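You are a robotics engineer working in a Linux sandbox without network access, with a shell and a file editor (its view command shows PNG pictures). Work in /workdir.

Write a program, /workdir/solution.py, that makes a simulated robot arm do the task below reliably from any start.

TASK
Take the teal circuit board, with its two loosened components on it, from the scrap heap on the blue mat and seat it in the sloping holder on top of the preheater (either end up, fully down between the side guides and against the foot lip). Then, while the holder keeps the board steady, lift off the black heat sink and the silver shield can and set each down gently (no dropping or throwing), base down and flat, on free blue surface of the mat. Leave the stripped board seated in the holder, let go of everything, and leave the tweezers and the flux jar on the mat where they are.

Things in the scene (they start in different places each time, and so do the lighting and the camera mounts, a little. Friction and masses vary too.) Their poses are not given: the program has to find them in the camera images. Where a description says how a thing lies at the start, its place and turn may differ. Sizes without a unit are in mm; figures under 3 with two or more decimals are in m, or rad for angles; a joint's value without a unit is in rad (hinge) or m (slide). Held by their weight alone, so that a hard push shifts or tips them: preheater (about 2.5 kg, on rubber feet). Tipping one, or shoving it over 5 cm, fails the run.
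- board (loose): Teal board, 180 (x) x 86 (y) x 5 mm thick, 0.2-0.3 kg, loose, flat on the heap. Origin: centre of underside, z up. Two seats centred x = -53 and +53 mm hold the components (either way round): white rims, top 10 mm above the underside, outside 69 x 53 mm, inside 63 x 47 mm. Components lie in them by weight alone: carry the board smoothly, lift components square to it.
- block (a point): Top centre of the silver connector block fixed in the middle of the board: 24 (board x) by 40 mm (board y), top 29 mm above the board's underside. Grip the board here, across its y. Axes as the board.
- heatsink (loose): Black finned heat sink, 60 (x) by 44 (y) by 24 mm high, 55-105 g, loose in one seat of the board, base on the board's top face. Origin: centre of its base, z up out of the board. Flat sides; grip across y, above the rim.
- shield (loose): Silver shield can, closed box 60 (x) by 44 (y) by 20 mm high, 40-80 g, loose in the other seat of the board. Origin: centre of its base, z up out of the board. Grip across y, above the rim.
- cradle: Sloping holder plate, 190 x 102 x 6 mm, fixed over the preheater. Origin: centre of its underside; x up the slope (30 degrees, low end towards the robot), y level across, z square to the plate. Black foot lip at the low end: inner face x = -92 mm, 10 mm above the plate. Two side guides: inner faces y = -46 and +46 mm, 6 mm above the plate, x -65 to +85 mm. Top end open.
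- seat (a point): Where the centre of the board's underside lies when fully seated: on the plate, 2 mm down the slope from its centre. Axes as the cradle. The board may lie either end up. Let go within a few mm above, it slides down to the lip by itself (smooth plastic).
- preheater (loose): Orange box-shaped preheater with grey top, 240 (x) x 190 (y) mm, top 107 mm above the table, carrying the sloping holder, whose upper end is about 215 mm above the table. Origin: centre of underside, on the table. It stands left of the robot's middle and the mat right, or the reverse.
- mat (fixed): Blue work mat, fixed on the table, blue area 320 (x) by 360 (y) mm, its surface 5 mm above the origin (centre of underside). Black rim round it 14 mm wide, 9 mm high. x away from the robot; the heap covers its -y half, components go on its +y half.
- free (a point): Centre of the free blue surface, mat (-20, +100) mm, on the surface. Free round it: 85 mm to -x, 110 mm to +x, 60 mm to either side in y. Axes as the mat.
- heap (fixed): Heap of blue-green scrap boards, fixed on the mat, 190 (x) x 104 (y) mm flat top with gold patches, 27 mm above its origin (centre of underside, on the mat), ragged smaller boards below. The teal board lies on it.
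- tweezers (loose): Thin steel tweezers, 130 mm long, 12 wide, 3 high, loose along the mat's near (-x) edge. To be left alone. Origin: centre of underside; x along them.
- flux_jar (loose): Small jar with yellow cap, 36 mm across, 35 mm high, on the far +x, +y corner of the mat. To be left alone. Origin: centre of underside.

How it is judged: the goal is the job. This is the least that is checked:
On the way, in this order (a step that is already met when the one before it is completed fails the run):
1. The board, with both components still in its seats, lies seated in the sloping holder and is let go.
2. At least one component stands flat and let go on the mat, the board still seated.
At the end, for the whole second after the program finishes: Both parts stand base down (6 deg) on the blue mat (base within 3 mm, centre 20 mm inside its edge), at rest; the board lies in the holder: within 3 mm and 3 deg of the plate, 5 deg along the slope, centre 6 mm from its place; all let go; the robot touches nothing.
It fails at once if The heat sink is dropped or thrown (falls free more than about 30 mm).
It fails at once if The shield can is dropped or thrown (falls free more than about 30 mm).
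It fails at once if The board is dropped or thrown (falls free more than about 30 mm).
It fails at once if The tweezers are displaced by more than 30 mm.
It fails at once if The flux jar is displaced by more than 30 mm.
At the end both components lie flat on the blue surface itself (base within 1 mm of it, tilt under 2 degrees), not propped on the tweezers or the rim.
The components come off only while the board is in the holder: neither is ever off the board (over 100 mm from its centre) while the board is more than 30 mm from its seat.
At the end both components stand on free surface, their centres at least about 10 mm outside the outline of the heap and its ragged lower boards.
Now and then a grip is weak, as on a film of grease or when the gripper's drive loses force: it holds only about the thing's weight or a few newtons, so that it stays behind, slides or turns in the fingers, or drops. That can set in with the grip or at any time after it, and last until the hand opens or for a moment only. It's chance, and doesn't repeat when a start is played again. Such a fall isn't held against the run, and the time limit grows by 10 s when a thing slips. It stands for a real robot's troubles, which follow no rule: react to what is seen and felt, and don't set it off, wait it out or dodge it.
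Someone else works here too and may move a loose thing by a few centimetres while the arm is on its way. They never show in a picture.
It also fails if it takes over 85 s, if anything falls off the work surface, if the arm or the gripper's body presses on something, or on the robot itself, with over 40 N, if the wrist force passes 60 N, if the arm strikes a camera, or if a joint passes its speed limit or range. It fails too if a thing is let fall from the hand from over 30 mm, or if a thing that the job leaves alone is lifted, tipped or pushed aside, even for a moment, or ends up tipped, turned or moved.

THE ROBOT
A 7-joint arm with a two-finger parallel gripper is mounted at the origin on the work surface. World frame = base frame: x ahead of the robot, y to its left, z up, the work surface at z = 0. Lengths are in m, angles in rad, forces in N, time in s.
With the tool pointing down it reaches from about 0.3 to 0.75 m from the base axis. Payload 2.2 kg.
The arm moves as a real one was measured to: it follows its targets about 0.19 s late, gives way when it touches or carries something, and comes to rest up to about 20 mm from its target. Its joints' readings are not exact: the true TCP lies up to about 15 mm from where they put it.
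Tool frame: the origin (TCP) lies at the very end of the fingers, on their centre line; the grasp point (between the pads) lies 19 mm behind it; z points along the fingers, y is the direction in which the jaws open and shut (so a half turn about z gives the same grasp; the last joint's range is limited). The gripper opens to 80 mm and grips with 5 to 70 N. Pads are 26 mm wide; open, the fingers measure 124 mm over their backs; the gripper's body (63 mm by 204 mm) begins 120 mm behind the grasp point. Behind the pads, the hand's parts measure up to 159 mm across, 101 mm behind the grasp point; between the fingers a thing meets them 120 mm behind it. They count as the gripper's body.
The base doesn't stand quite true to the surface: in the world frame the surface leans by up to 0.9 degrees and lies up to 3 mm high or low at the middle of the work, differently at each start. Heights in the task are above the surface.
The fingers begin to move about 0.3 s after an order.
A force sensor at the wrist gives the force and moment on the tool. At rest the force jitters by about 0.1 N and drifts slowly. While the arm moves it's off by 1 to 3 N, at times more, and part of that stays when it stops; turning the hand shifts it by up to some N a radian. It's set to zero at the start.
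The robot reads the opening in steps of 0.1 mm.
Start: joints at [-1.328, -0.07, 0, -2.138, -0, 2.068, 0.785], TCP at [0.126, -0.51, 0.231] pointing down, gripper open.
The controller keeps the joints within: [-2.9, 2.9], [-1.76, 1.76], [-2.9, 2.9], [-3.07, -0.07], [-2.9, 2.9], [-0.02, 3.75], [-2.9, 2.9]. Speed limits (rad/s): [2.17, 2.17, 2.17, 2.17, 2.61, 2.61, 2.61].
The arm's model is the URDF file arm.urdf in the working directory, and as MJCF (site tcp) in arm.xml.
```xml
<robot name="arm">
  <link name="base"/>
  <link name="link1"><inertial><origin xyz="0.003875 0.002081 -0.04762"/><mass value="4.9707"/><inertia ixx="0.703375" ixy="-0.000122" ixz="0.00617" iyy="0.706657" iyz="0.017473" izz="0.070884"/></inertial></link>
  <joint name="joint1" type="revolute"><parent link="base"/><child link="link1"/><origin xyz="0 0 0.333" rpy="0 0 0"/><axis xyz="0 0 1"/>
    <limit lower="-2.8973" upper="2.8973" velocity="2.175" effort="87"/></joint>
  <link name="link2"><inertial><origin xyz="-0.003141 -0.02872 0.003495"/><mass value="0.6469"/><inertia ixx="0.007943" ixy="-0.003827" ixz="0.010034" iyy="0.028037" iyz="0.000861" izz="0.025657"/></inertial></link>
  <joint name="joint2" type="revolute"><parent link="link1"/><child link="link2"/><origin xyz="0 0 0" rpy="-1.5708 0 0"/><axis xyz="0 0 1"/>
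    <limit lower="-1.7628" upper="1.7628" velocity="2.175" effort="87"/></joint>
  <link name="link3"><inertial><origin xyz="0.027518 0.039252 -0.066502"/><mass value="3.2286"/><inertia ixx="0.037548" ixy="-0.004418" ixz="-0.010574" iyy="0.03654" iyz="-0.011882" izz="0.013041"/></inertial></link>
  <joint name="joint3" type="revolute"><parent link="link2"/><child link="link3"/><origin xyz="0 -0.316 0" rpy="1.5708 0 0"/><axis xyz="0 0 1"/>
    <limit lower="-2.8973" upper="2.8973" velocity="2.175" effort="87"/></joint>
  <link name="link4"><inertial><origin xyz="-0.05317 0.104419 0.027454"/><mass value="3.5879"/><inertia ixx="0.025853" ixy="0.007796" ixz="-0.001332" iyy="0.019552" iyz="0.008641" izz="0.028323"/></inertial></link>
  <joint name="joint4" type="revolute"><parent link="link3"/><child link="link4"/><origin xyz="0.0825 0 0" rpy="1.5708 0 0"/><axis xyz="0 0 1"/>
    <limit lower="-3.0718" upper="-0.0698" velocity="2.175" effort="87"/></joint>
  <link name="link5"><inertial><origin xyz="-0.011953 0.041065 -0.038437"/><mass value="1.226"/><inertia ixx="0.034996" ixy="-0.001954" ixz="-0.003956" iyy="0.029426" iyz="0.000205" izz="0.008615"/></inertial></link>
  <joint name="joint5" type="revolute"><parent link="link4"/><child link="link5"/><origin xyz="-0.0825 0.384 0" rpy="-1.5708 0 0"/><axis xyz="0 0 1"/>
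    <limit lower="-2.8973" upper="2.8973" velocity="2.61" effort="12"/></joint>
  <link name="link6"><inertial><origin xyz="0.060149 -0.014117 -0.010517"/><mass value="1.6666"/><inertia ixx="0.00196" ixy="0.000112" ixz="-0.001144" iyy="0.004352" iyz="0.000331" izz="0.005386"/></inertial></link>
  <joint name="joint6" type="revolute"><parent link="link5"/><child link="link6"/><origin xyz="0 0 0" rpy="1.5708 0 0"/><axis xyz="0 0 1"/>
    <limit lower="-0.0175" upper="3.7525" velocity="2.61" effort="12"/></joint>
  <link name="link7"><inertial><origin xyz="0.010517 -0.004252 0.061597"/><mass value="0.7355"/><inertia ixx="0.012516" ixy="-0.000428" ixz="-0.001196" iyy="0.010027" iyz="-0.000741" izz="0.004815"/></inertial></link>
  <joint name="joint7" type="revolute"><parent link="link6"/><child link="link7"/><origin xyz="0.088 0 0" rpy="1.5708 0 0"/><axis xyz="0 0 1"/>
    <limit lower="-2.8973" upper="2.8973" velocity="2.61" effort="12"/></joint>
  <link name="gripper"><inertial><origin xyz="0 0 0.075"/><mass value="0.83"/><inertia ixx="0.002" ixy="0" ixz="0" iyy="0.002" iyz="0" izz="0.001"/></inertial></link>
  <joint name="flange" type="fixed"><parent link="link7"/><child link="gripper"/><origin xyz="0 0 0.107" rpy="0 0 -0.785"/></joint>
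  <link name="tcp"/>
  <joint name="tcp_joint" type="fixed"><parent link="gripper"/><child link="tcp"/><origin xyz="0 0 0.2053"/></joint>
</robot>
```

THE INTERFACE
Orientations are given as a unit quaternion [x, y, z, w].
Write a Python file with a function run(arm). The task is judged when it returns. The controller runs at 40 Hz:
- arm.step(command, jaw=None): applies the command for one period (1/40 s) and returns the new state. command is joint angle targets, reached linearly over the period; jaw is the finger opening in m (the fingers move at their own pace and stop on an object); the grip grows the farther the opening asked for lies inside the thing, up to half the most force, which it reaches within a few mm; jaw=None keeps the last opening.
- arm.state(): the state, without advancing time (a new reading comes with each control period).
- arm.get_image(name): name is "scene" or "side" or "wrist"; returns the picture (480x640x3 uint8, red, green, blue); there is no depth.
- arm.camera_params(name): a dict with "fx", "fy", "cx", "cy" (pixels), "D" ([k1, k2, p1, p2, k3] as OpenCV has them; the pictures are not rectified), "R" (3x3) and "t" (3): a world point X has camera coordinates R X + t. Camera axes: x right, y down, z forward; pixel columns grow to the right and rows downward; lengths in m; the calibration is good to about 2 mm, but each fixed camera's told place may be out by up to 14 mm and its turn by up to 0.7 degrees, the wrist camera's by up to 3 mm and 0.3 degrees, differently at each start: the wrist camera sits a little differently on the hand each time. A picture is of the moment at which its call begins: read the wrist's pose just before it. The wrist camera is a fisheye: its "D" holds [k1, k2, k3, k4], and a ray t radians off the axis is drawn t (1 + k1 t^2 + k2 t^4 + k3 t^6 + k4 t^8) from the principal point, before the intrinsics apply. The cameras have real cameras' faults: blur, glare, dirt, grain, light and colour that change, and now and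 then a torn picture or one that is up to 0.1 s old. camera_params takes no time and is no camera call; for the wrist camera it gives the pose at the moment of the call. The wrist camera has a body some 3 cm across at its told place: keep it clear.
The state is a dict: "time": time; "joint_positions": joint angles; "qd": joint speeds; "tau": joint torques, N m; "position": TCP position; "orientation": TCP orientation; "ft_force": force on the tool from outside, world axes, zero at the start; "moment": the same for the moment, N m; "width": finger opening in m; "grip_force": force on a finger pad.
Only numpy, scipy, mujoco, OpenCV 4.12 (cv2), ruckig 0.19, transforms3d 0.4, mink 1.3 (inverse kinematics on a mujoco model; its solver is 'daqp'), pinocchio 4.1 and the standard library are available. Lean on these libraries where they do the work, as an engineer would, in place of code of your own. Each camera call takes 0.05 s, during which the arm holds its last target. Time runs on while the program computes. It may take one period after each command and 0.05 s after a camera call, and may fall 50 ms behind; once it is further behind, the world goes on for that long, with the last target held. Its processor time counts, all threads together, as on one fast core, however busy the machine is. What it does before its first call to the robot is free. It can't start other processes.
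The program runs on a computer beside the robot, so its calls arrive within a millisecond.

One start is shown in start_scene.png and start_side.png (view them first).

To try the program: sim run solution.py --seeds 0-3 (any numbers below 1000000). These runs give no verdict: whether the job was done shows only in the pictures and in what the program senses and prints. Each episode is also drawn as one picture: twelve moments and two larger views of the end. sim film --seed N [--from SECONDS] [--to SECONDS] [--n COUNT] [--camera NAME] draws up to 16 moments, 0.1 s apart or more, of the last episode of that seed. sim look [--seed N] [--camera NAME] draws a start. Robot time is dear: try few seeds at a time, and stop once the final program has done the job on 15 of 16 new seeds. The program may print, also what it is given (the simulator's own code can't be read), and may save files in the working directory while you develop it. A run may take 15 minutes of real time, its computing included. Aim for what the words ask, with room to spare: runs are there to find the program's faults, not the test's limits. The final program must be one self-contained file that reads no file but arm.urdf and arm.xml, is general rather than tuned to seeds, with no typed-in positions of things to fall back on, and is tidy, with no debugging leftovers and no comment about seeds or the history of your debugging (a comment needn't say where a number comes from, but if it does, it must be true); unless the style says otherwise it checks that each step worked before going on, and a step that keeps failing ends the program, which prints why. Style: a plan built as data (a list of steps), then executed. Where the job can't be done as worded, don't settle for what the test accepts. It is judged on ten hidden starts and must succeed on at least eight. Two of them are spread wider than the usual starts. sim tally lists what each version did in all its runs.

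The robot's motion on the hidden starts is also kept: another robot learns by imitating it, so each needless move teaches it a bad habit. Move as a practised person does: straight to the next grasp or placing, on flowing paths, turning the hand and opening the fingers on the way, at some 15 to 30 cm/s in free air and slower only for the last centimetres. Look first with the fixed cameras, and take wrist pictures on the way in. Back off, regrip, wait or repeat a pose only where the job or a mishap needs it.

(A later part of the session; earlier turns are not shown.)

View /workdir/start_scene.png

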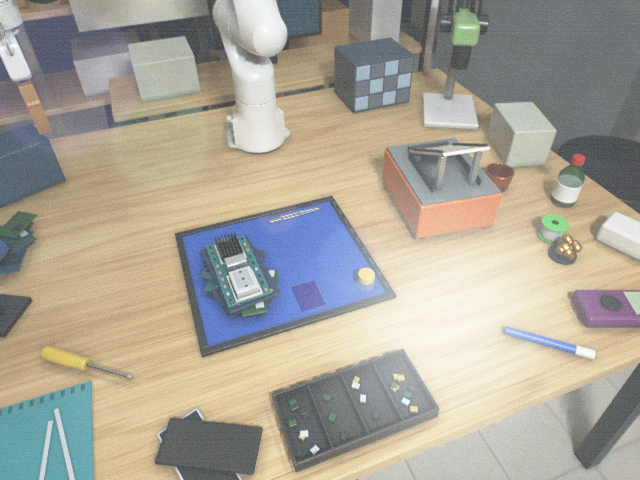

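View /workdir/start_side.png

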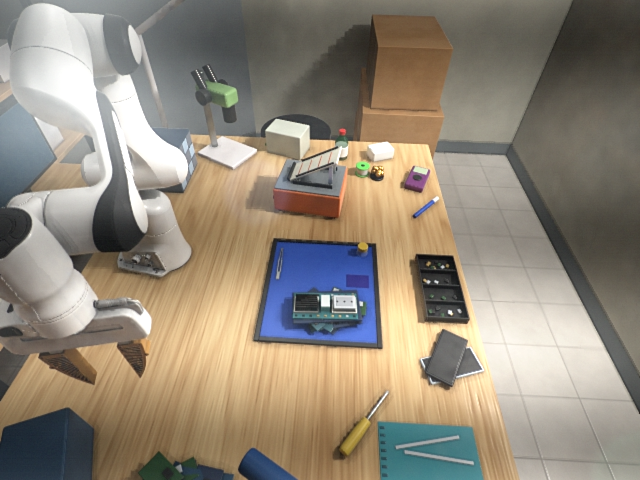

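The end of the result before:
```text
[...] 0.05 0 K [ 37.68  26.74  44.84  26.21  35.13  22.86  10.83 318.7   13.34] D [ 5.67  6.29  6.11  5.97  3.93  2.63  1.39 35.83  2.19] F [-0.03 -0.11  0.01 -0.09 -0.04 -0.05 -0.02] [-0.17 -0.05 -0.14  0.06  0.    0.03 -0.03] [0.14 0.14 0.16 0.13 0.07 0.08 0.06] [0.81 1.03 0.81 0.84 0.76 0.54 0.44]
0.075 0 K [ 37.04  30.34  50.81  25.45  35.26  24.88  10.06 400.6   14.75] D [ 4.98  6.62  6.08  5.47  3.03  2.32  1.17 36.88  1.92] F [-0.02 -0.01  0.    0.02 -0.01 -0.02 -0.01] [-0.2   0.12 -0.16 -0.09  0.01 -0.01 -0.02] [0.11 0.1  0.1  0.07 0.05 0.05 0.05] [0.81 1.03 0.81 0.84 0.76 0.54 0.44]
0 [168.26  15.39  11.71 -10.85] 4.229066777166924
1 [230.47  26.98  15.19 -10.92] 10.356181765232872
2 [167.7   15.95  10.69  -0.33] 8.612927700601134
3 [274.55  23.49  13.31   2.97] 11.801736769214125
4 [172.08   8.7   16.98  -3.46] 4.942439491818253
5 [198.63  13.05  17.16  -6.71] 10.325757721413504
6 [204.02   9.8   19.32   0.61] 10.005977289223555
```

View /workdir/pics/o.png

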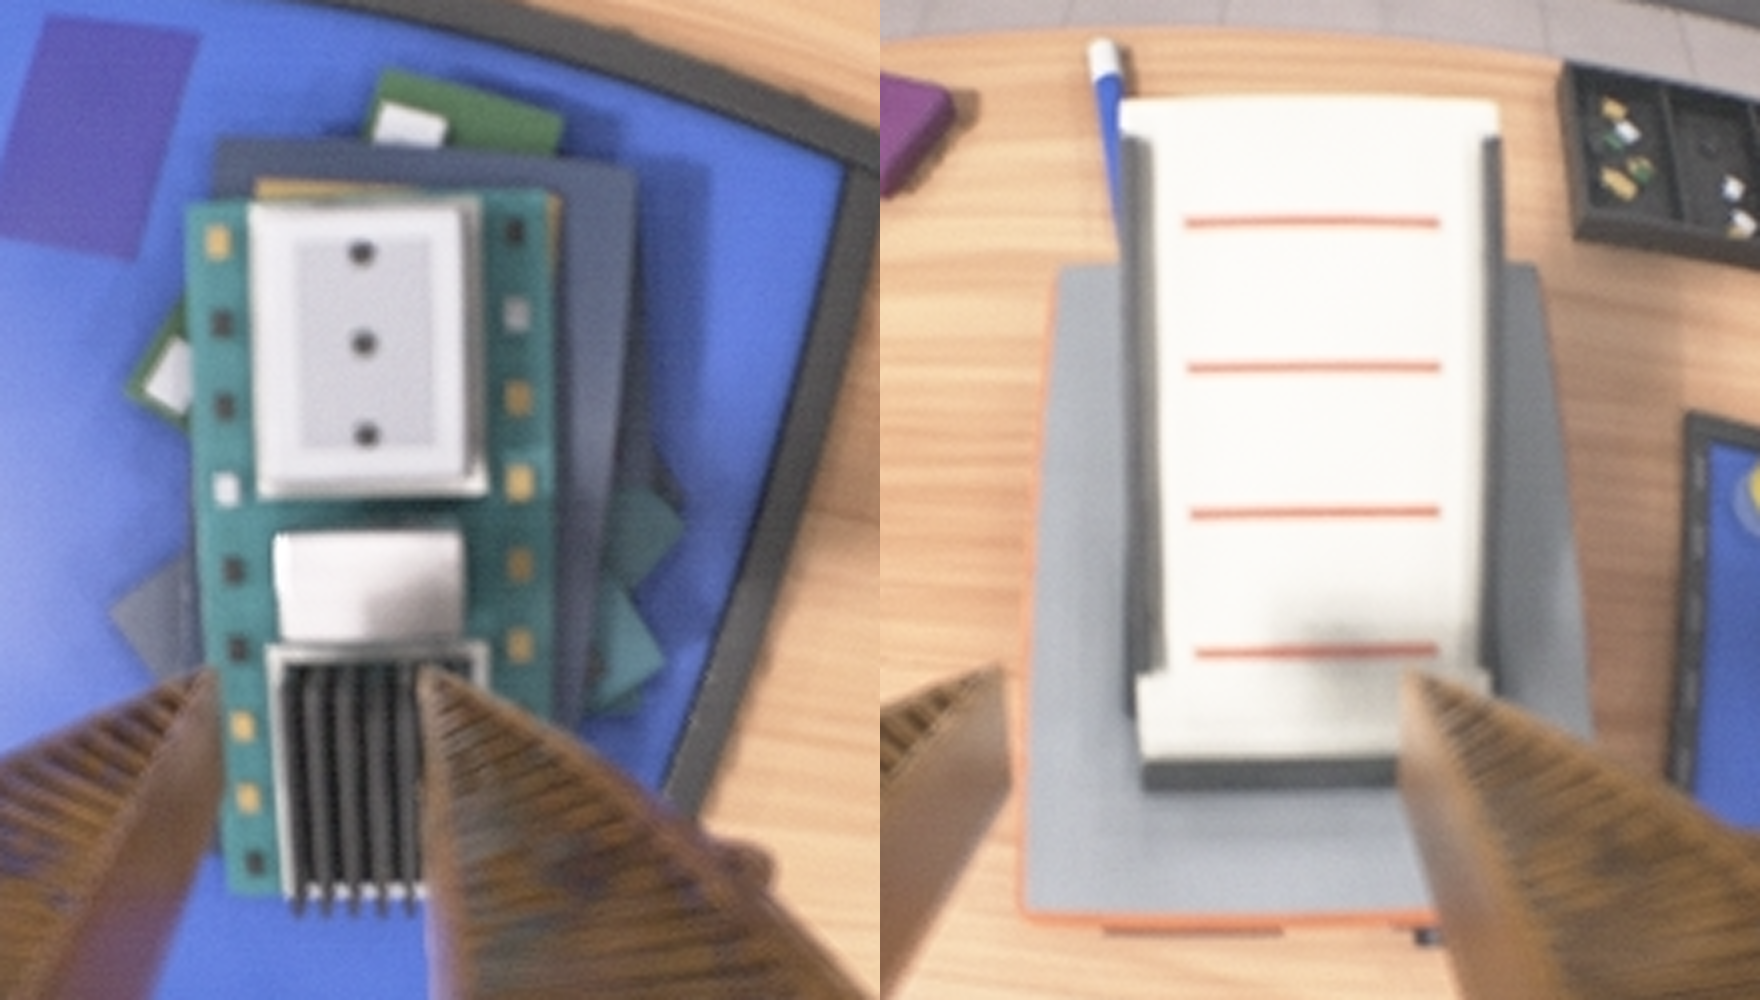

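```bash
cd /workdir; python -c "
import mujoco,mink;print(mujoco.__version__);print(mujoco.mj_multiRay.__doc__)"
cat > dev/t4.py <<'E'
import pickle,numpy as np,cv2,sys,mujoco
sys.path.insert(0,'dev');from explore import fk,m,d
np.set_printoptions(precision=3,suppress=True,linewidth=200)
log,pics=pickle.load(open('data/ex0.pkl','rb'))
t=np.array([s['time'] for q,s in log]);q=np.array([s['joint_positions'] for q,s in log]);qd=np.array([s['qd'] for q,s in log]);tau=np.array([s['tau'] for q,s in log]);qc=np.array([q for q,s in log])
qdd=np.gradient(qd,t,axis=0)
Y=[];Z=[]
for delay in [.06,.075,.085,.1]:
  qcd=np.array([np.interp(t-delay,t,qc[:,j]) for j in range(7)]).T;Y=[];Z=[];Gs=[]
  for i in range(len(t)):
    d.qpos[:]=q[i];d.qvel[:]=qd[i];d.qacc[:]=qdd[i];mujoco.mj_inverse(m,d);g=d.qfrc_inverse.copy();d.qvel[:]=0;d.qacc[:]=0;mujoco.mj_inverse(m,d);g0=d.qfrc_inverse.copy()
    J=np.zeros((6,7));z=d.site_xmat[0].reshape(3,3)[:,2];mujoco.mj_jac(m,d,J[:3],J[3:],d.site_xpos[0]-.2053*z,m.nbody-1)
    K=np.diag([37,30,50,25,35,25,10])+J.T@np.diag([400]*3+[15]*3)@J;D=np.diag([5,6.5,6,5.5,3,2.3,1.2])+J.T@np.diag([37]*3+[2]*3)@J
    Y.append(K@(qcd[i]-q[i])-D@qd[i]-(g-g0));Gs.append(g0)
  Y=np.array(Y);Gs=np.array(Gs);print(delay)
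  for j in range(7):
    mv=abs(qd[:,j])>.015;A=np.c_[np.sign(qd[:,j]),qd[:,j],qdd[:,j],np.ones(len(t))][mv];x=np.linalg.lstsq(A,Y[mv,j],rcond=None)[0];print(j,x,np.std(A@x-Y[mv,j]))
E
python dev/t4.py
```

```text
3.10.0
mj_multiRay(m: mujoco._structs.MjModel, d: mujoco._structs.MjData, pnt: typing.Annotated[numpy.typing.NDArray[numpy.float64], "[3, 1]"], vec: typing.Annotated[numpy.typing.NDArray[numpy.float64], "[m, 1]"], geomgroup: typing.Annotated[numpy.typing.NDArray[numpy.uint8], "[6, 1]"] | None, flg_static: bool, bodyexclude: typing.SupportsInt | typing.SupportsIndex, geomid: typing.Annotated[numpy.typing.NDArray[numpy.int32], "[m, 1]", "flags.writeable"], dist: typing.Annotated[numpy.typing.NDArray[numpy.float64], "[m, 1]", "flags.writeable"], normal: typing.Annotated[numpy.typing.NDArray[numpy.float64], "[m, 1]", "flags.writeable"] | None, nray: typing.SupportsInt | typing.SupportsIndex, cutoff: typing.SupportsFloat | typing.SupportsIndex) -> None

Intersect multiple rays emanating from a single point, compute normals if given. Similar semantics to mj_ray, but vec, normal and dist are arrays. Geoms further than cutoff are ignored.

0.06
0 [ 0.934  1.798  0.137 -0.176] 0.139937145889673
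1 [ 0.804  1.499  0.272 -1.163] 0.314861589039567
2 [ 1.104  1.011  0.194 -0.143] 0.418534437467571
3 [ 0.967 -0.114  0.2    1.135] 0.1717867875542822
4 [ 0.849  0.398  0.03  -0.1  ] 0.03927530738879074
5 [0.674 0.347 0.03  0.01 ] 0.07986574663660669
6 [0.538 0.189 0.037 0.003] 0.04655508707146893
0.075
0 [ 0.887 -0.644 -0.137 -0.353] 0.14308051309032596
1 [ 0.779  0.376  0.068 -1.16 ] 0.3153873325974479
2 [ 0.955 -0.657 -0.032 -0.234] 0.24280031784462466
3 [0.898 0.34  0.099 1.102] 0.09483409632451191
4 [ 0.837 -0.164 -0.032 -0.107] 0.0363341825159459
5 [ 0.677  0.114 -0.001  0.014] 0.07745464270597675
6 [ 0.541 -0.201  0.004  0.039] 0.029773965892299453
0.085
0 [ 0.864 -2.344 -0.31  -0.469] 0.24827731309319823
1 [ 0.766 -0.394 -0.061 -1.159] 0.34124580326219506
2 [ 0.871 -1.84  -0.171 -0.3  ] 0.31800410861543954
3 [0.858 0.593 0.035 1.082] 0.18632760874548024
4 [ 0.832 -0.555 -0.063 -0.111] 0.0415932161592502
5 [ 0.68  -0.052 -0.019  0.016] 0.08274854240806503
6 [ 0.546 -0.473 -0.012  0.063] 0.06060949518877355
0.1
0 [ 0.83  -4.895 -0.569 -0.643] 0.43630418598716597
1 [ 0.745 -1.548 -0.253 -1.157] 0.4102078654650219
2 [ 0.744 -3.616 -0.379 -0.399] 0.5919519726625573
3 [ 0.798  0.973 -0.062  1.053] 0.3688982393207747
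4 [ 0.823 -1.14  -0.11  -0.118] 0.057997270464900996
5 [ 0.685 -0.301 -0.046  0.019] 0.0990572314403157
6 [ 0.552 -0.881 -0.036  0.098] 0.11575707673522756
```

```bash
cd /workdir; cat > dev/vis.py <<'E'
import itertools

import cv2
import mujoco
import numpy as np
from scipy.spatial.transform import Rotation

cv2.setNumThreads(1)
MM = 1e-3
DEG = np.pi / 180

# ---------------------------------------------------------------- poses
# A pose is a 4x4 matrix, or six numbers: x, y, z, yaw, pitch, roll.


def matrix(six):
    six = np.asarray(six, float)
    T = np.zeros(six.shape[:-1] + (4, 4))
    T[..., :3, :3] = Rotation.from_euler('ZYX', six[..., 3:]).as_matrix()
    T[..., :3, 3] = six[..., :3]
    T[..., 3, 3] = 1
    return T


def numbers(T):
    return np.r_[T[:3, 3], Rotation.from_matrix(T[:3, :3]).as_euler('ZYX')]


def shift(x=0., y=0., z=0., yaw=0., pitch=0., roll=0.):
    """Pose from millimetres and degrees."""
    return matrix([x * MM, y * MM, z * MM, yaw * DEG, pitch * DEG, roll * DEG])


def apply(T, points):
    return points @ T[:3, :3].T + T[:3, 3]


inv = np.linalg.inv
FLIP = shift(roll=180)      # hand frame: the tool frame with z pointing up the fingers

# ---------------------------------------------------------------- the things, as boxes (mm)
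WOOD, BLUE, BLACK = (215, 175, 130), (75, 105, 215), (55, 55, 58)
TEAL, WHITE, SILVER = (55, 125, 125), (230, 230, 228), (205, 203, 208)
SLATE, ORANGE, GREY = (80, 90, 125), (225, 105, 55), (145, 148, 155)
CREAM, RED, YELLOW = (240, 238, 225), (220, 120, 100), (240, 215, 70)
UNKNOWN = (np.nan,) * 3

SLOPE = shift(pitch=-30)    # the seat in the holder's frame, which is level and lies at the seat
SEAT_HEIGHT = 166.5
BOX = shift(4.7, 0, -SEAT_HEIGHT)   # the preheater's origin in the holder's frame
CRADLE = SLOPE @ shift(2, 0, -6)
HEAP = shift(20, -85, 5)    # in the mat's frame


def box(x, y, z, colour, frame=np.eye(4), edges=True):
    span = np.sort(np.array([x, y, z], float)) * MM
    centre = np.eye(4)
    centre[:3, 3] = span.mean(1)
    return frame @ centre, (span[:, 1] - span[:, 0]) / 2, colour, edges


def pm(half, centre=0):
    return centre - half, centre + half


def frame_of(x, y, width, z, colour, centre=0):
    """Four bars round an opening of half sizes x, y."""
    return [bar for s in (-1, 1) for bar in (
        box(pm(x + width, centre), (s * y, s * (y + width)), z, colour),
        box((centre + s * x, centre + s * (x + width)), pm(y), z, colour))]


def finger(s):
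    return [box(pm(14), (-s, s * 10), (-1, 35), UNKNOWN, edges=False),
            box(pm(15), (-s, s * 18), (35, 70), UNKNOWN, edges=False),
            box(pm(16), (-s, s * 28), (70, 139), UNKNOWN, edges=False)]


SHAPES = {
    'table': [box(pm(1500), pm(1500), (-30, -15), WOOD, edges=False)],
    'mat': [box(pm(160), pm(180), (0, 5), BLUE, edges=False),
            *frame_of(160, 180, 14, (0, 9), BLACK),
            box(pm(95), pm(52), (0, 26), SLATE, HEAP, edges=False)],
    'holder': [box(pm(120), pm(95), (6, 104), ORANGE, BOX),
               box(pm(116), pm(91), (104, 107), GREY, BOX),
               box(pm(95), pm(51), (0, 6), CREAM, CRADLE),
               box((-98, -92), pm(51), (0, 16), BLACK, CRADLE),
               *[box((-65, 85), (s * 46, s * 51.2), (6, 12), BLACK, CRADLE) for s in (-1, 1)],
               *[box(pm(1, x), pm(35), (6, 6.2), RED, CRADLE) for x in (-60, -20, 20, 60)]],
    'board': [box(pm(90), pm(43), (0, 5), TEAL),
              box(pm(12), pm(20), (5, 29), SILVER),
              *frame_of(31.5, 23.5, 3, (5, 10), WHITE, -53),
              *frame_of(31.5, 23.5, 3, (5, 10), WHITE, 53)],
    'heatsink': [box(pm(30), pm(22), (0, 24), BLACK)],
    'shield': [box(pm(30), pm(22), (0, 20), SILVER),
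               *[box(pm(2, x), pm(2), (20, 20.2), BLACK) for x in (-18, 0, 18)]],
    'left': finger(1),
    'right': finger(-1),
    'palm': [box(pm(26), pm(102), (139, 175), UNKNOWN, edges=False)],
}


def edge_samples(boxes, spacing):
    """Points along the boxes' edges, the edges' directions and the box each belongs to."""
    points, along, owner = [], [], []
    for index, (T, half, _, edges) in enumerate(boxes):
        for axis, a, b in itertools.product(range(3), (-1, 1), (-1, 1)) if edges else ():
            u, v = (axis + 1) % 3, (axis + 2) % 3
            flat = half[2] < 0.5 * MM
            count = int(np.ceil(2 * half[axis] / spacing)) if half[axis] > (1.5 if flat else 6) * MM else 0
            p = np.zeros((count, 3))
            p[:, axis] = ((np.arange(count) + .5) / max(count, 1) * 2 - 1) * half[axis]
            p[:, u], p[:, v] = a * half[u], b * half[v]
            if flat:
                p = p[p[:, 2] > 0]
            points += list(apply(T, p))
            along += [T[:3, axis]] * len(p)
            owner += [index] * len(p)
    return np.array(points), np.array(along), np.array(owner)


# ---------------------------------------------------------------- vision
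class Picture:
    """A camera's picture, with the camera's pose and the hand's state at that moment."""

    def __init__(self, image, params, fisheye, hand, width):
        self.image = cv2.GaussianBlur(image, (0, 0), 0.7).astype(np.float32)
        self.params, self.fisheye, self.hand, self.width = params, fisheye, hand, width
        self.R, self.t = np.asarray(params['R']), np.asarray(params['t'])
        self.eye = -self.R.T @ self.t
        self.focal = params['fx']

    def project(self, points):
        p = self.params
        x, y, z = (self.R @ points.reshape(-1, 3).T + self.t[:, None]).astype(np.float32)
        k = [float(v) for v in p['D']]
        if self.fisheye:
            r = np.sqrt(x * x + y * y) + 1e-9
            a = np.arctan2(r, z)
            a2 = a * a
            s = a * (1 + a2 * (k[0] + a2 * (k[1] + a2 * (k[2] + a2 * k[3])))) / r
            u, v = x * s, y * s
        else:
            x, y = x / z, y / z
            r2 = x * x + y * y
            s = 1 + r2 * (k[0] + r2 * (k[1] + r2 * k[4]))
            u = x * s + 2 * k[2] * x * y + k[3] * (r2 + 2 * x * x)
            v = y * s + 2 * k[3] * x * y + k[2] * (r2 + 2 * y * y)
        pixels = np.stack([u * float(p['fx']) + float(p['cx']), v * float(p['fy']) + float(p['cy'])], -1)
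        return pixels.reshape(points.shape[:-1] + (2,))

    def shows(self, pixels):
        inside = np.all((pixels > 6) & (pixels < (634, 474)), -1)
        return inside & (np.linalg.norm(pixels - (320, 240), axis=-1) < 335) if self.fisheye else inside

    def sample(self, pixels, blur=0):
        image = cv2.blur(self.image, (blur, blur)) if blur > 1 else self.image
        return cv2.remap(image, pixels.astype(np.float32), None, cv2.INTER_LINEAR,
                         borderMode=cv2.BORDER_REPLICATE)


class Vision:
    """Finds things by comparing a picture with a ray-cast model of the scene."""

    # Brightness and two colour differences; colour counts more, as it changes less with the light.
    CHANNELS = np.array([[.33, .33, .33], [.7, 0, -.7], [-.5, 1, -.5]], np.float32)

    def __init__(self):
        spec = mujoco.MjSpec()
        self.first, colours = {}, []
        for name, boxes in SHAPES.items():
            body = spec.worldbody.add_body(name=name, mocap=True)
            self.first[name] = len(colours)
            for T, half, colour, _ in boxes:
                body.add_geom(type=mujoco.mjtGeom.mjGEOM_BOX, size=half, pos=T[:3, 3],
                              quat=Rotation.from_matrix(T[:3, :3]).as_quat(scalar_first=True))
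                colours.append(colour)
        self.model = spec.compile()
        self.data = mujoco.MjData(self.model)
        self.colours = np.array(colours + [UNKNOWN])
        self.edges = {name: edge_samples(SHAPES[name], spacing * MM) for name, spacing in
                      dict(mat=16, holder=9, board=7, heatsink=4, shield=4).items()}

    def arrange(self, picture, poses):
        poses = dict(poses, table=np.eye(4), palm=picture.hand,
                     left=picture.hand @ shift(y=picture.width / 2 / MM),
                     right=picture.hand @ shift(y=-picture.width / 2 / MM))
        for index, name in enumerate(SHAPES):
            T = poses[name] if name in poses else shift(z=-5000)
            self.data.mocap_pos[index] = T[:3, 3]
            mujoco.mju_mat2Quat(self.data.mocap_quat[index], T[:3, :3].ravel())
        mujoco.mj_kinematics(self.model, self.data)

    def cast(self, picture, points):
        """What the camera sees in the direction of each point: box, point hit and colour."""
        rays = points - picture.eye
        rays /= np.linalg.norm(rays, axis=1, keepdims=True)
        n = len(rays)
        geom, distance, normal = np.zeros(n, np.int32), np.zeros(n), np.zeros(3 * n)
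        mujoco.mj_multiRay(self.model, self.data, picture.eye, rays.ravel(), None, True, -1,
                           geom, distance, normal, n, 10.)
        shade = 0.65 + 0.35 * np.clip(normal[2::3] / 0.85, 0, 1)
        return geom, picture.eye + rays * distance[:, None], self.colours[geom] * shade[:, None]

    def scan(self, picture, poses, name, steps, blur, count=18):
        """Tries each step (in the thing's frame); returns the best pose and its correlation."""
        self.arrange(picture, poses)
        T = poses[name]
        outline = apply(T, self.edges[name][0]) - picture.eye
        axis = outline.mean(0) / np.linalg.norm(outline.mean(0))
        across = np.cross(axis, T[:3, 0])
        across /= np.linalg.norm(across)
        basis = np.array([np.cross(across, axis), across])
        flat = outline @ basis.T / (outline @ axis)[:, None]
        margin = max(0.08 * np.ptp(flat, axis=0).max(), 8 / picture.focal)
        low, high = flat.min(0) - margin, flat.max(0) + margin
        k = np.arange(count ** 2)
        spread = np.c_[(k + .5) / len(k), k * 0.6180339887 % 1]
        _, points, colours = self.cast(picture, picture.eye + axis + (low + spread * (high - low)) @ basis)
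        known = np.isfinite(colours[:, 0]) & picture.shows(picture.project(points))
        if known.sum() < 0.25 * len(k):
            return T, 0.
        expected = colours[known] @ self.CHANNELS.T
        expected = (expected - expected.mean(0)).astype(np.float32).ravel()
        trials = T @ steps
        local = np.c_[apply(inv(T), points[known]), np.ones(known.sum())]
        seen = picture.sample(picture.project(local @ trials[:, :3].transpose(0, 2, 1)), blur)
        seen = cv2.transform(seen, self.CHANNELS)
        seen = (seen - cv2.reduce(seen, 1, cv2.REDUCE_AVG)).reshape(len(trials), -1)
        score = seen @ expected / (np.sqrt(np.einsum('ij,ij->i', seen, seen) * (expected @ expected)) + 1)
        return trials[score.argmax()], float(score.max())

    def visible_edges(self, picture, poses, name):
        """The edge samples that should show, with their normals in the picture and contrasts."""
        self.arrange(picture, poses)
        local, along, owner = self.edges[name]
        points, along = apply(poses[name], local), along @ poses[name][:3, :3].T
        rays = points - picture.eye
        distance = np.linalg.norm(rays, axis=1)
        side = np.cross(along, rays)
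        side *= (0.9 * distance / picture.focal / np.linalg.norm(side, axis=1))[:, None]
        geom, hits, colours = self.cast(picture, np.r_[points + side, points - side])
        nearer = distance - np.linalg.norm(hits - picture.eye, axis=1).reshape(2, -1)
        own = geom.reshape(2, -1) == owner + self.first[name]
        contrast = (colours[:len(local)] - colours[len(local):]) @ self.CHANNELS.T
        pixels = picture.project(points)
        keep = (own.any(0) & (nearer.max(0) < 0.02 * distance) & picture.shows(pixels)
                & (np.linalg.norm(contrast, axis=1) > 45))
        tangent = picture.project(points + along * MM) - pixels
        normal = tangent[:, ::-1] * (1, -1) / (np.linalg.norm(tangent, axis=1, keepdims=True) + 1e-9)
        normal *= np.sign(np.sum(normal * (picture.project(points + side) - pixels), 1))[:, None]
        return local[keep], normal[keep], contrast[keep]

    def fit(self, picture, poses, name, prior, sigma, reaches=(6, 4, 3, 2)):
        """Pulls the model's edges onto the picture's; returns the pose and the share that match.

        The pose is held towards `prior`, by standard deviations `sigma` (shifts, turns)."""
        T, share = poses[name], 0.
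        for turn, reach in enumerate(reaches):
            if turn in (0, 2):
                local, normal, contrast = self.visible_edges(picture, {**poses, name: T}, name)
                if len(local) < 25:
                    return T, 0.
                strength = np.linalg.norm(contrast, axis=1)
                direction = contrast / strength[:, None] @ self.CHANNELS
            nudged = T @ NUDGES
            pixels = picture.project(local @ nudged[:, :3, :3].transpose(0, 2, 1) + nudged[:, None, :3, 3])
            J = np.einsum('knc,nc->nk', pixels[1:] - pixels[0], normal) / NUDGE
            J = np.c_[J, -contrast[:, 0] / strength]     # bright areas bleed into dark ones
            offsets = np.arange(-reach - 2, reach + 3)
            profile = picture.sample(pixels[0][:, None] + normal[:, None] * offsets[:, None])
            profile = np.einsum('nkc,nc->nk', profile, direction)
            slope = (profile[:, 2:] - profile[:, :-2]) / strength[:, None]
            before, here, after = slope[:, :-2], slope[:, 1:-1], slope[:, 2:]
            peak = np.where((here >= before) & (here > after) & (here > 0.06), np.minimum(here, 0.35), 0)
            place = offsets[2:-2] + 0.5 * (after - before) / np.maximum(2 * here - before - after, 1e-6)
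            away = inv(prior) @ T
            away = np.r_[away[:3, 3], Rotation.from_matrix(away[:3, :3]).as_rotvec(), 0]
            stiffness = 1 / np.r_[sigma, 0.5] ** 2
            step, rows = np.zeros(7), np.arange(len(local))
            for scale in (reach / 2, reach / 3, max(reach / 4, 0.6)):
                weight = peak / 0.35 / (1 + ((place - (J @ step)[:, None]) / scale) ** 2) ** 2
                best = weight.argmax(1)
                weight, found = weight[rows, best], place[rows, best]
                A = J.T * weight
                step = np.linalg.solve(A @ J + np.diag(stiffness), A @ found - stiffness * away)
            self.last = local, found - J @ step, weight, step, normal
            share = np.mean((weight > 0) & (np.abs(found - J @ step) < 1))
            T = T @ matrix(step[[0, 1, 2, 5, 4, 3]])
        return T, float(share)


NUDGE = np.array([.5 * MM] * 3 + [.005] * 3)
NUDGES = matrix(np.r_[np.zeros((1, 6)), np.diag(NUDGE)][:, [0, 1, 2, 5, 4, 3]])


def grid(x=(0, 1), y=(0, 1), z=(0, 1), yaw=(0, 1), pitch=(0, 1), roll=(0, 1)):
    """All combinations of steps; each axis is (reach, step) in millimetres or degrees."""
    axes = [step * np.arange(-(reach // step), reach // step + 1) for reach, step in (x, y, z, yaw, pitch, roll)]
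    return matrix(np.array(list(itertools.product(*axes))) * ([MM] * 3 + [DEG] * 3))
E
cat > dev/util.py <<'E'
import sys;sys.path.insert(0,'/workdir/dev');sys.path.insert(0,'/workdir')
import os
if os.path.exists('/workdir/solution.py'): from solution import *
else: from vis import *
import pickle,time
np.set_printoptions(precision=1,suppress=True,linewidth=200)
def handT(s):
    T=np.eye(4);T[:3,:3]=Rotation.from_quat(s['orientation']).as_matrix();T[:3,3]=s['position'];return T@FLIP
def show(T): return numbers(T)/([MM]*3+[DEG]*3)
def overlay(V,pic,poses,names,k=3,size=None):
    im=cv2.resize(pic.image,None,fx=k,fy=k,interpolation=cv2.INTER_CUBIC).clip(0,255).astype(np.uint8);allp=[]
    for n in names:
        l,no,c=V.visible_edges(pic,poses,n)
        if not len(l): continue
        px=(pic.project(apply(poses[n],l))+.5)*k-.5;allp+=list(px)
        for p in px: cv2.circle(im,tuple(np.round(p*8).astype(int).tolist()),10,(255,0,255),-1,cv2.LINE_AA,3)
    if size:
        c=(np.min(allp,0)+np.max(allp,0))/2 if allp else (320*k,240*k)
        im=cv2.getRectSubPix(im,size,(float(round(c[0])),float(round(c[1]))))
    return im
def montage(ims,cols,fn='/workdir/pics/o.png'):
    ims=list(ims)
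    while len(ims)%cols: ims.append(ims[0]*0)
    cv2.imwrite(fn,np.vstack([np.hstack(ims[i:i+cols]) for i in range(0,len(ims),cols)])[...,::-1])
E
cat > dev/t5.py <<'E'
from util import *
V=Vision();log,pics=pickle.load(open('data/ex0.pkl','rb'))
ims=[]
for i in [1,3,7,11,13,15,17,19]:
    _,s,p,im,_=pics[i];pic=Picture(im,p,True,handT(s),s['width'])
    poses=dict(mat=shift(520,-190,0,-5),board=shift(500,-275,32,10),holder=shift(550,190,166,5))
    def parts(): poses.update(heatsink=poses['board']@shift(-53,0,5),shield=poses['board']@shift(53,0,5))
    for n in ['mat','board','holder']:
        parts();t=time.process_time()
        pr=poses[n]
        poses[n],sc=V.scan(pic,poses,n,grid((40,8),(40,8),yaw=(10,5)),7);parts()
        poses[n],sc=V.scan(pic,poses,n,grid((6,3),(6,3),(12,6),yaw=(4,2)),3);parts();t1=time.process_time();a=show(poses[n])
        poses[n],sh=V.fit(pic,poses,n,pr,[.05,.05,.02,.02,.02,.3])
        print(i,n,a[:4],show(poses[n]),'%.2f %.2f bias %.2f n %d ms %.0f %.0f'%(sc,sh,V.last[3][6],len(V.last[0]),(t1-t)*1e3,(time.process_time()-t1)*1e3))
    parts()
    if i in(7,11,15,19): ims.append(overlay(V,pic,poses,['mat','board','holder'],3)[100:1100,{7:330,11:400,15:600,19:0}[i]:][:,:1000])
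montage(ims,2)
E
python dev/t5.py
```

View /workdir/pics/o.png

```text
1 mat [ 514.1 -200.5    0.    -5. ] [ 513.8 -197.3   -0.6   -4.6   -0.7   -2. ] 0.77 0.67 bias -0.21 n 152 ms 92 16
1 board [ 521.4 -276.6   26.    13. ] [ 521.4 -277.6   42.3   12.1   -0.1    0.1] 0.73 0.71 bias 0.57 n 350 ms 91 18
1 holder [575.  174.1 160.   12. ] [575.5 188.4 155.7   7.3  -0.2   1.3] 0.59 0.43 bias 0.38 n 427 ms 93 31
3 mat [ 516.1 -200.7    6.    -5. ] [ 514.7 -199.9    4.4   -4.1    1.3   -0.2] 0.72 0.67 bias -0.02 n 69 ms 78 16
3 board [ 521.7 -277.3   38.    12. ] [ 521.7 -277.2   41.6   12.2   -0.3   -0.4] 0.75 0.80 bias 0.38 n 161 ms 81 30
3 holder [570.6 164.2 166.   12. ] [570.3 158.3 167.5  10.4   1.3  -2.8] 0.55 0.37 bias -0.05 n 410 ms 78 32
7 mat [ 516.3 -197.7    6.    -3. ] [ 511.7 -195.4    7.2   -4.2   -0.5   -0.3] 0.73 0.87 bias 0.02 n 69 ms 77 16
7 board [ 521.4 -276.6   32.    13. ] [ 521.7 -277.1   41.9   12.2   -0.2   -0.5] 0.72 0.70 bias 0.32 n 159 ms 79 30
7 holder [573.2 165.9 166.    9. ] [573.3 166.4 166.6   6.7  -0.2  -0.4] 0.58 0.36 bias 0.18 n 349 ms 79 30
11 mat [ 525.  -196.7    6.    -2. ] [ 519.6 -194.4    7.8   -4.2   -0.4   -0.2] 0.82 0.86 bias -0.35 n 201 ms 91 17
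11 board [ 530.  -278.1   38.    13. ] [ 528.5 -274.5   45.4   12.3    0.1   -0.2] 0.66 0.61 bias 0.41 n 266 ms 80 29
11 holder [589.2 166.3 172.    5. ] [592.2 167.6 172.    6.6   0.    0.5] 0.67 0.53 bias 0.34 n 386 ms 79 18
13 mat [ 538.2 -199.4    0.    -2. ] [ 525.5 -192.3    8.4   -4.4   -0.4   -0.5] 0.75 0.85 bias -0.27 n 101 ms 77 16
13 board [ 537.3 -273.5   38.     8. ] [ 534.2 -275.    43.9   11.7   -0.     0.2] 0.66 0.48 bias 0.19 n 199 ms 79 17
13 holder [592.2 166.6 178.    7. ] [593.5 167.4 177.3   6.9  -0.2   0.6] 0.70 0.63 bias -0.85 n 419 ms 80 31
15 mat [ 535.4 -197.4    0.    -3. ] [ 525.6 -191.5    7.9   -4.4   -0.3   -0.4] 0.76 0.96 bias -0.29 n 82 ms 61 16
15 board [ 537.7 -278.8   38.    13. ] [ 534.4 -275.4   42.5   11.4   -0.2    0. ] 0.69 0.59 bias 0.23 n 172 ms 79 17
15 holder [591.9 169.6 178.    7. ] [592.7 168.5 177.5   6.8  -0.4   0.4] 0.69 0.57 bias -0.81 n 340 ms 78 18
17 mat [ 528.  -193.7   12.     0. ] [ 519.6 -194.2    7.9   -4.2   -0.5   -0.2] 0.82 0.82 bias -0.30 n 206 ms 79 15
17 board [ 527.1 -275.    44.    13. ] [ 528.8 -273.6   46.5   12.4   -0.1   -0.2] 0.71 0.62 bias 0.44 n 248 ms 91 17
17 holder [589.5 166.1 172.    6. ] [592.  167.6 172.3   6.7  -0.    0.5] 0.66 0.51 bias 0.27 n 389 ms 92 18
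19 mat [ 516.3 -192.    12.    -4. ] [ 517.2 -193.     6.7   -4.2   -0.7   -0. ] 0.77 0.96 bias 0.01 n 78 ms 76 14
19 board [ 527.5 -275.2   38.    12. ] [ 527.2 -274.2   42.1   12.5   -0.7   -0.8] 0.71 0.59 bias 0.38 n 234 ms 89 17
19 holder [578.4 169.9 166.   12. ] [580.7 180.7 163.2   7.7  -0.5   0.7] 0.59 0.36 bias 0.56 n 399 ms 61 29
```

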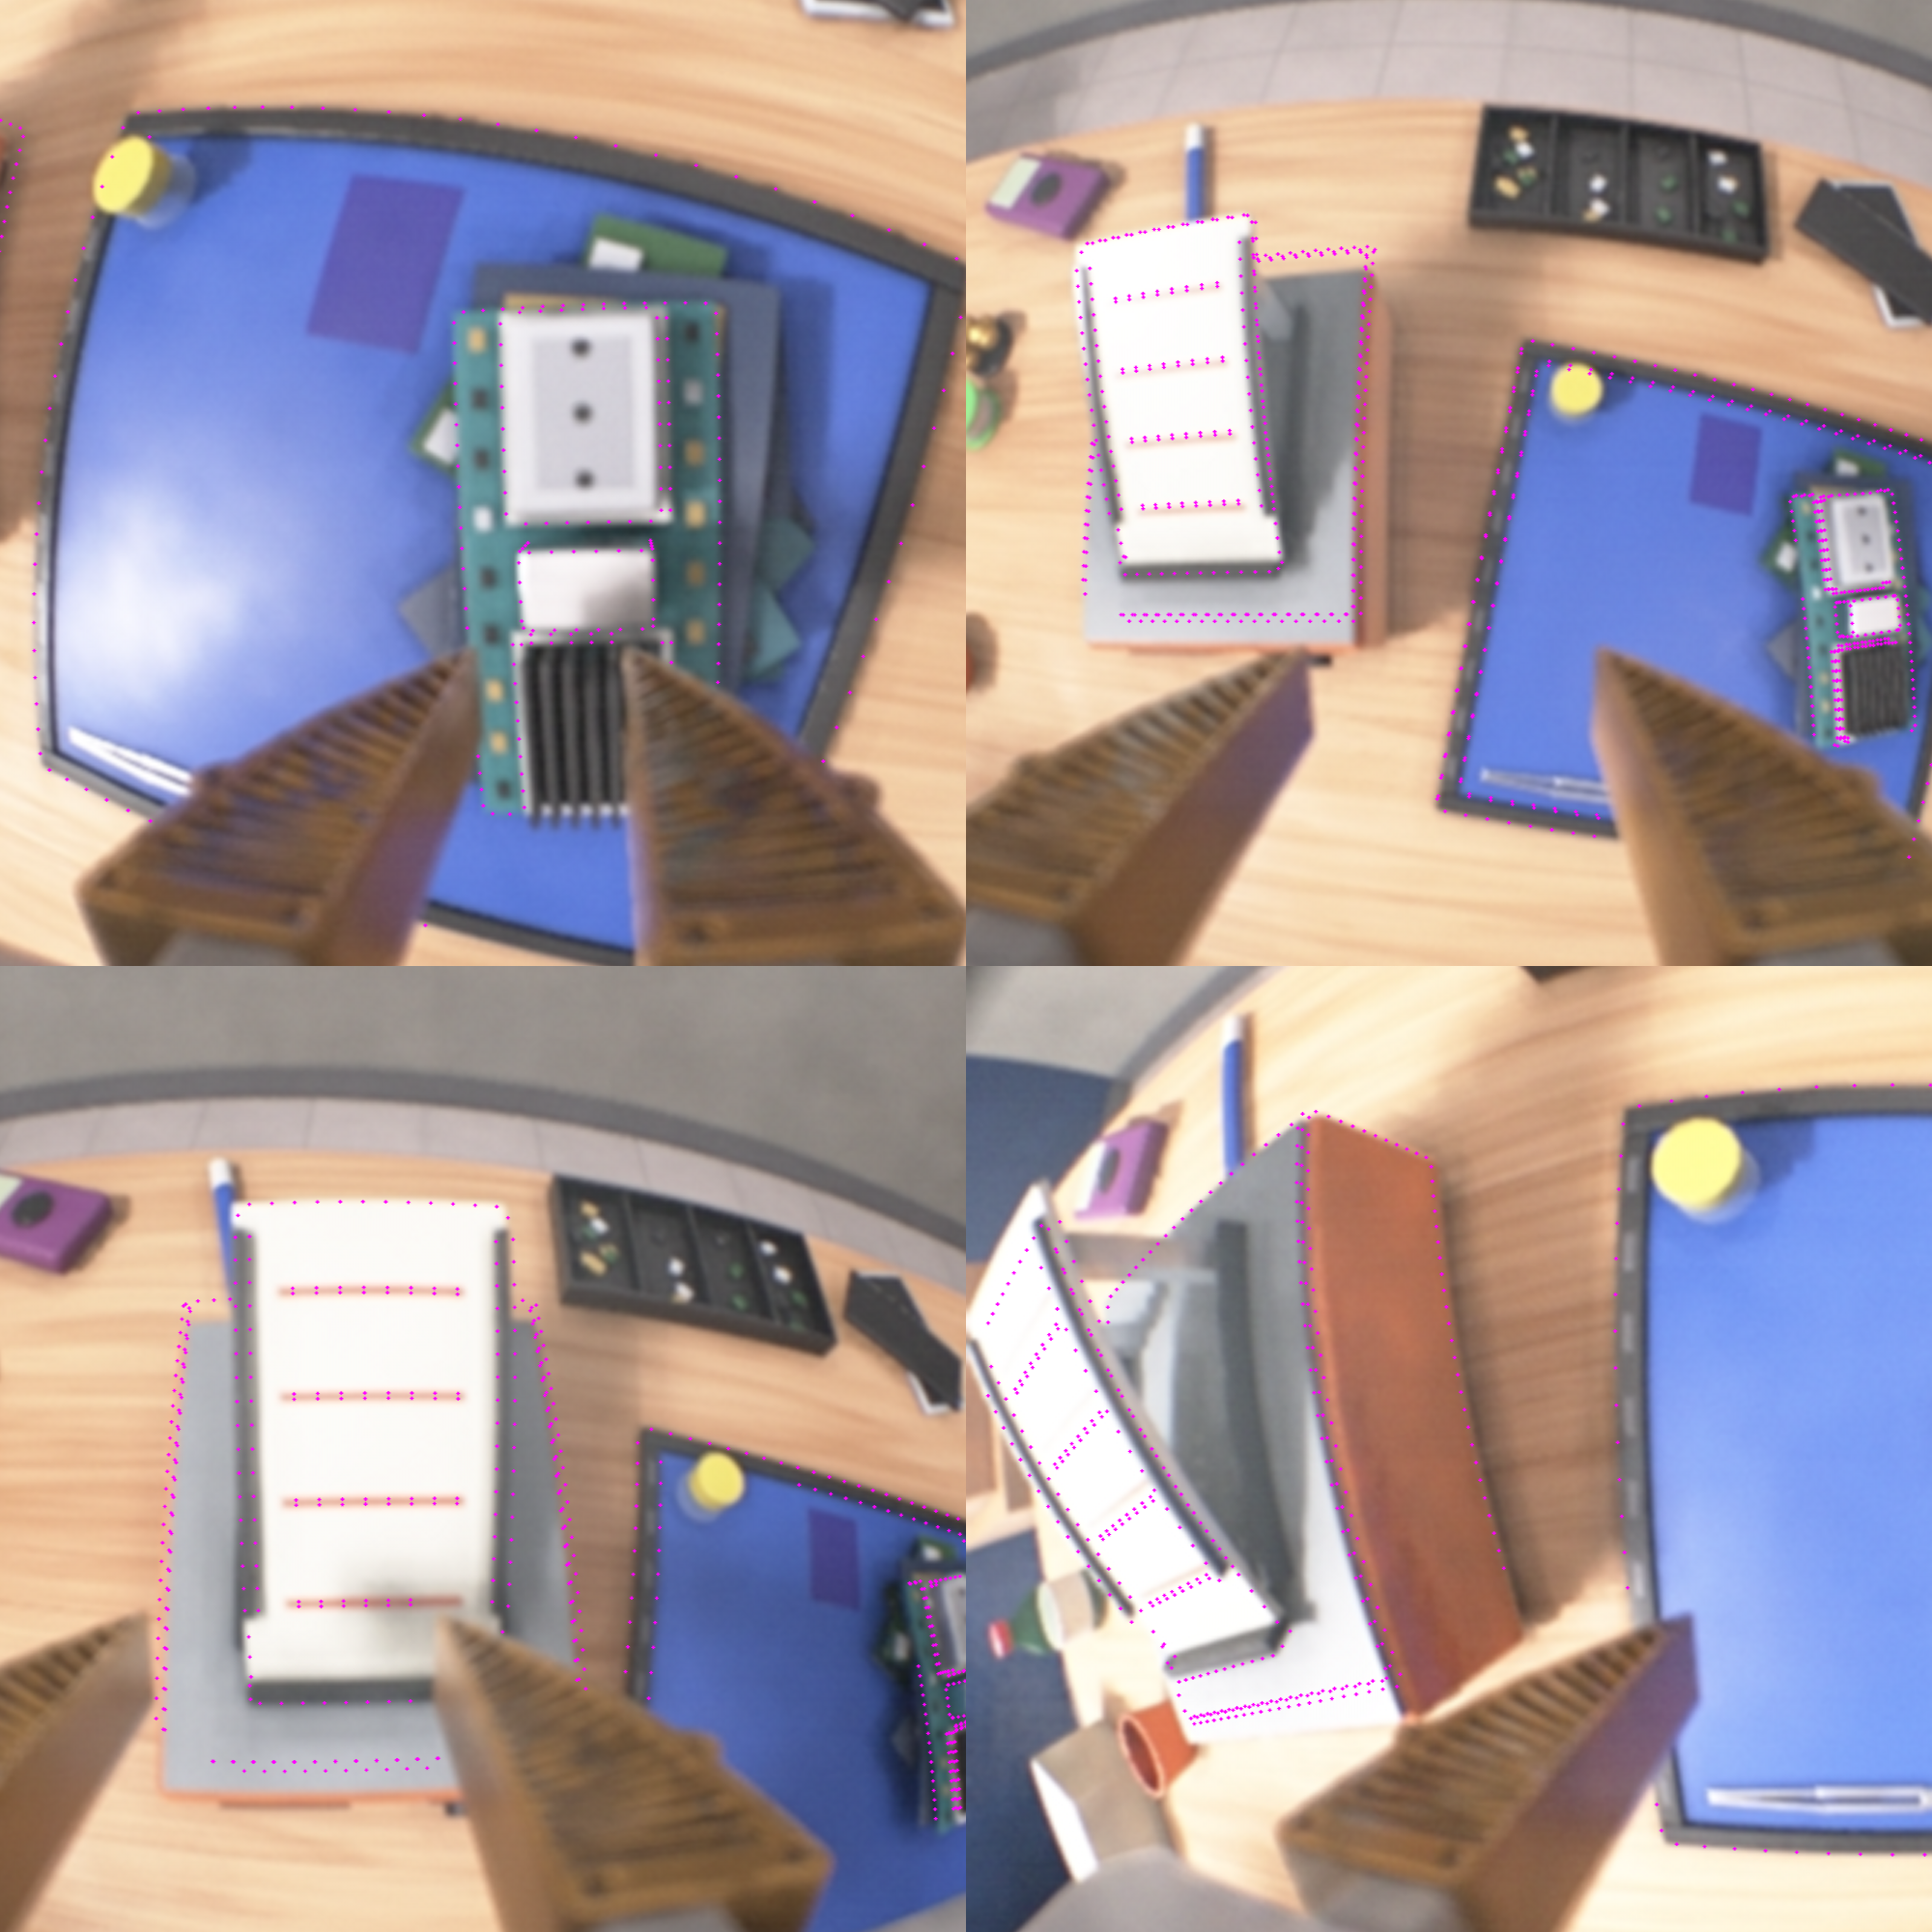

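```bash
cd /workdir; cat > dev/t6.py <<'E'
from util import *
import vis,cProfile
V=Vision();log,pics=pickle.load(open('data/ex0.pkl','rb'))
_,s,p,im,_=pics[7];pic=Picture(im,p,True,handT(s),s['width'])
poses=dict(mat=shift(512,-195,7,-4.2),board=shift(521.7,-277,42,12.2),holder=shift(592,168,177,6.8))
V.arrange(pic,poses)
P=np.random.rand(2000,3)*[.5,.8,0]+[.3,-.4,0]
t=time.perf_counter();g,h,c=V.cast(pic,P);print(time.perf_counter()-t)
g2=[];o=np.zeros(1,np.int32)
for x in P: mujoco.mj_ray(V.model,V.data,pic.eye,x-pic.eye,None,1,-1,o);g2.append(o[0])
print((g!=g2).mean(),set(zip(g[g!=g2].tolist(),np.array(g2)[g!=g2].tolist())))
G=grid((40,8),(40,8),yaw=(10,5))
def f():
    for _ in range(20):
        Picture(im,p,True,handT(s),s['width']);V.scan(pic,poses,'board',G,7);V.fit(pic,poses,'board',poses['board'],[.05,.05,.02,.02,.02,.3])
cProfile.run('f()',sort='tottime')
E
OMP_NUM_THREADS=1 python dev/t6.py | head -30
cat > dev/cpu.py <<'E'
import numpy as np,time,os
def run(arm):
    print({k:v for k,v in os.environ.items() if 'THREAD' in k})
    q=arm.state()['joint_positions'];A=np.random.rand(300000,3);B=np.eye(3)
    for n in (5,20,80):
        t0=arm.step(q)['time'];w=time.perf_counter()
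        for _ in range(n): np.sin(A@B)
        w=time.perf_counter()-w;print(w,arm.step(q)['time']-t0)
E
sim run dev/cpu.py --seeds 0
```

```text
0.001010530000030485
0.0 set()
         48844 function calls in 0.296 seconds

   Ordered by: internal time

   ncalls  tottime  percall  cumtime  percall filename:lineno(function)
       20    0.040    0.002    0.158    0.008 vis.py:205(scan)
      240    0.035    0.000    0.043    0.000 vis.py:133(project)
      100    0.027    0.000    0.027    0.000 {remap}
       20    0.027    0.001    0.027    0.001 {blur}
       20    0.026    0.001    0.123    0.006 vis.py:254(fit)
       60    0.025    0.000    0.025    0.000 {built-in method mujoco._functions.mj_multiRay}
       20    0.013    0.001    0.013    0.001 {reduce}
       20    0.010    0.001    0.010    0.001 {GaussianBlur}
     1160    0.008    0.000    0.008    0.000 {method 'reduce' of 'numpy.ufunc' objects}
      960    0.007    0.000    0.007    0.000 {method 'astype' of 'numpy.ndarray' objects}
      320    0.007    0.000    0.009    0.000 vis.py:16(matrix)
      180    0.005    0.000    0.005    0.000 {built-in method numpy._core._multiarray_umath.c_einsum}
       40    0.005    0.000    0.056    0.001 vis.py:233(visible_edges)
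      320    0.005    0.000    0.007    0.000 _index_tricks_impl.py:344(__getitem__)
      240    0.004    0.000    0.005    0.000 shape_base.py:380(stack)
       60    0.003    0.000    0.031    0.001 vis.py:194(cast)
       60    0.003    0.000    0.011    0.000 vis.py:184(arrange)
       80    0.002    0.000    0.005    0.000 numeric.py:2373(isclose)
      400    0.002    0.000    0.006    0.000 _linalg.py:2623(norm)
      100    0.002    0.000    0.003    0.000 _linalg.py:557(inv)
       80    0.002    0.000    0.006    0.000 numeric.py:1556(cross)
      240    0.002    0.000    0.004    0.000 _linalg.py:382(solve)
       20    0.002    0.000    0.002    0.000 {transform}
seed 0: ran (2.65 s, 1.2 s of it while the program computed)
  peaks (forces smoothed over 0.04 s; joint_speed as a share of its limit): {'wrist_N': 0.15, 'joint_speed': 0.01}
  printed:
    {'OPENBLAS_NUM_THREADS': '1', 'OPENCV_FOR_THREADS_NUM': '1', 'OMP_NUM_THREADS': '1'}
    0.06798737600001914 0.07500000000000001
    0.23804961600001207 0.24170000000000003
    0.9216623849999905 0.9583000000000002
seed 0 drawn, picture: /workdir/pics/film_18_0.png
1 run
Exception ignored on flushing sys.stdout:
BrokenPipeError: [Errno 32] Broken pipe
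```

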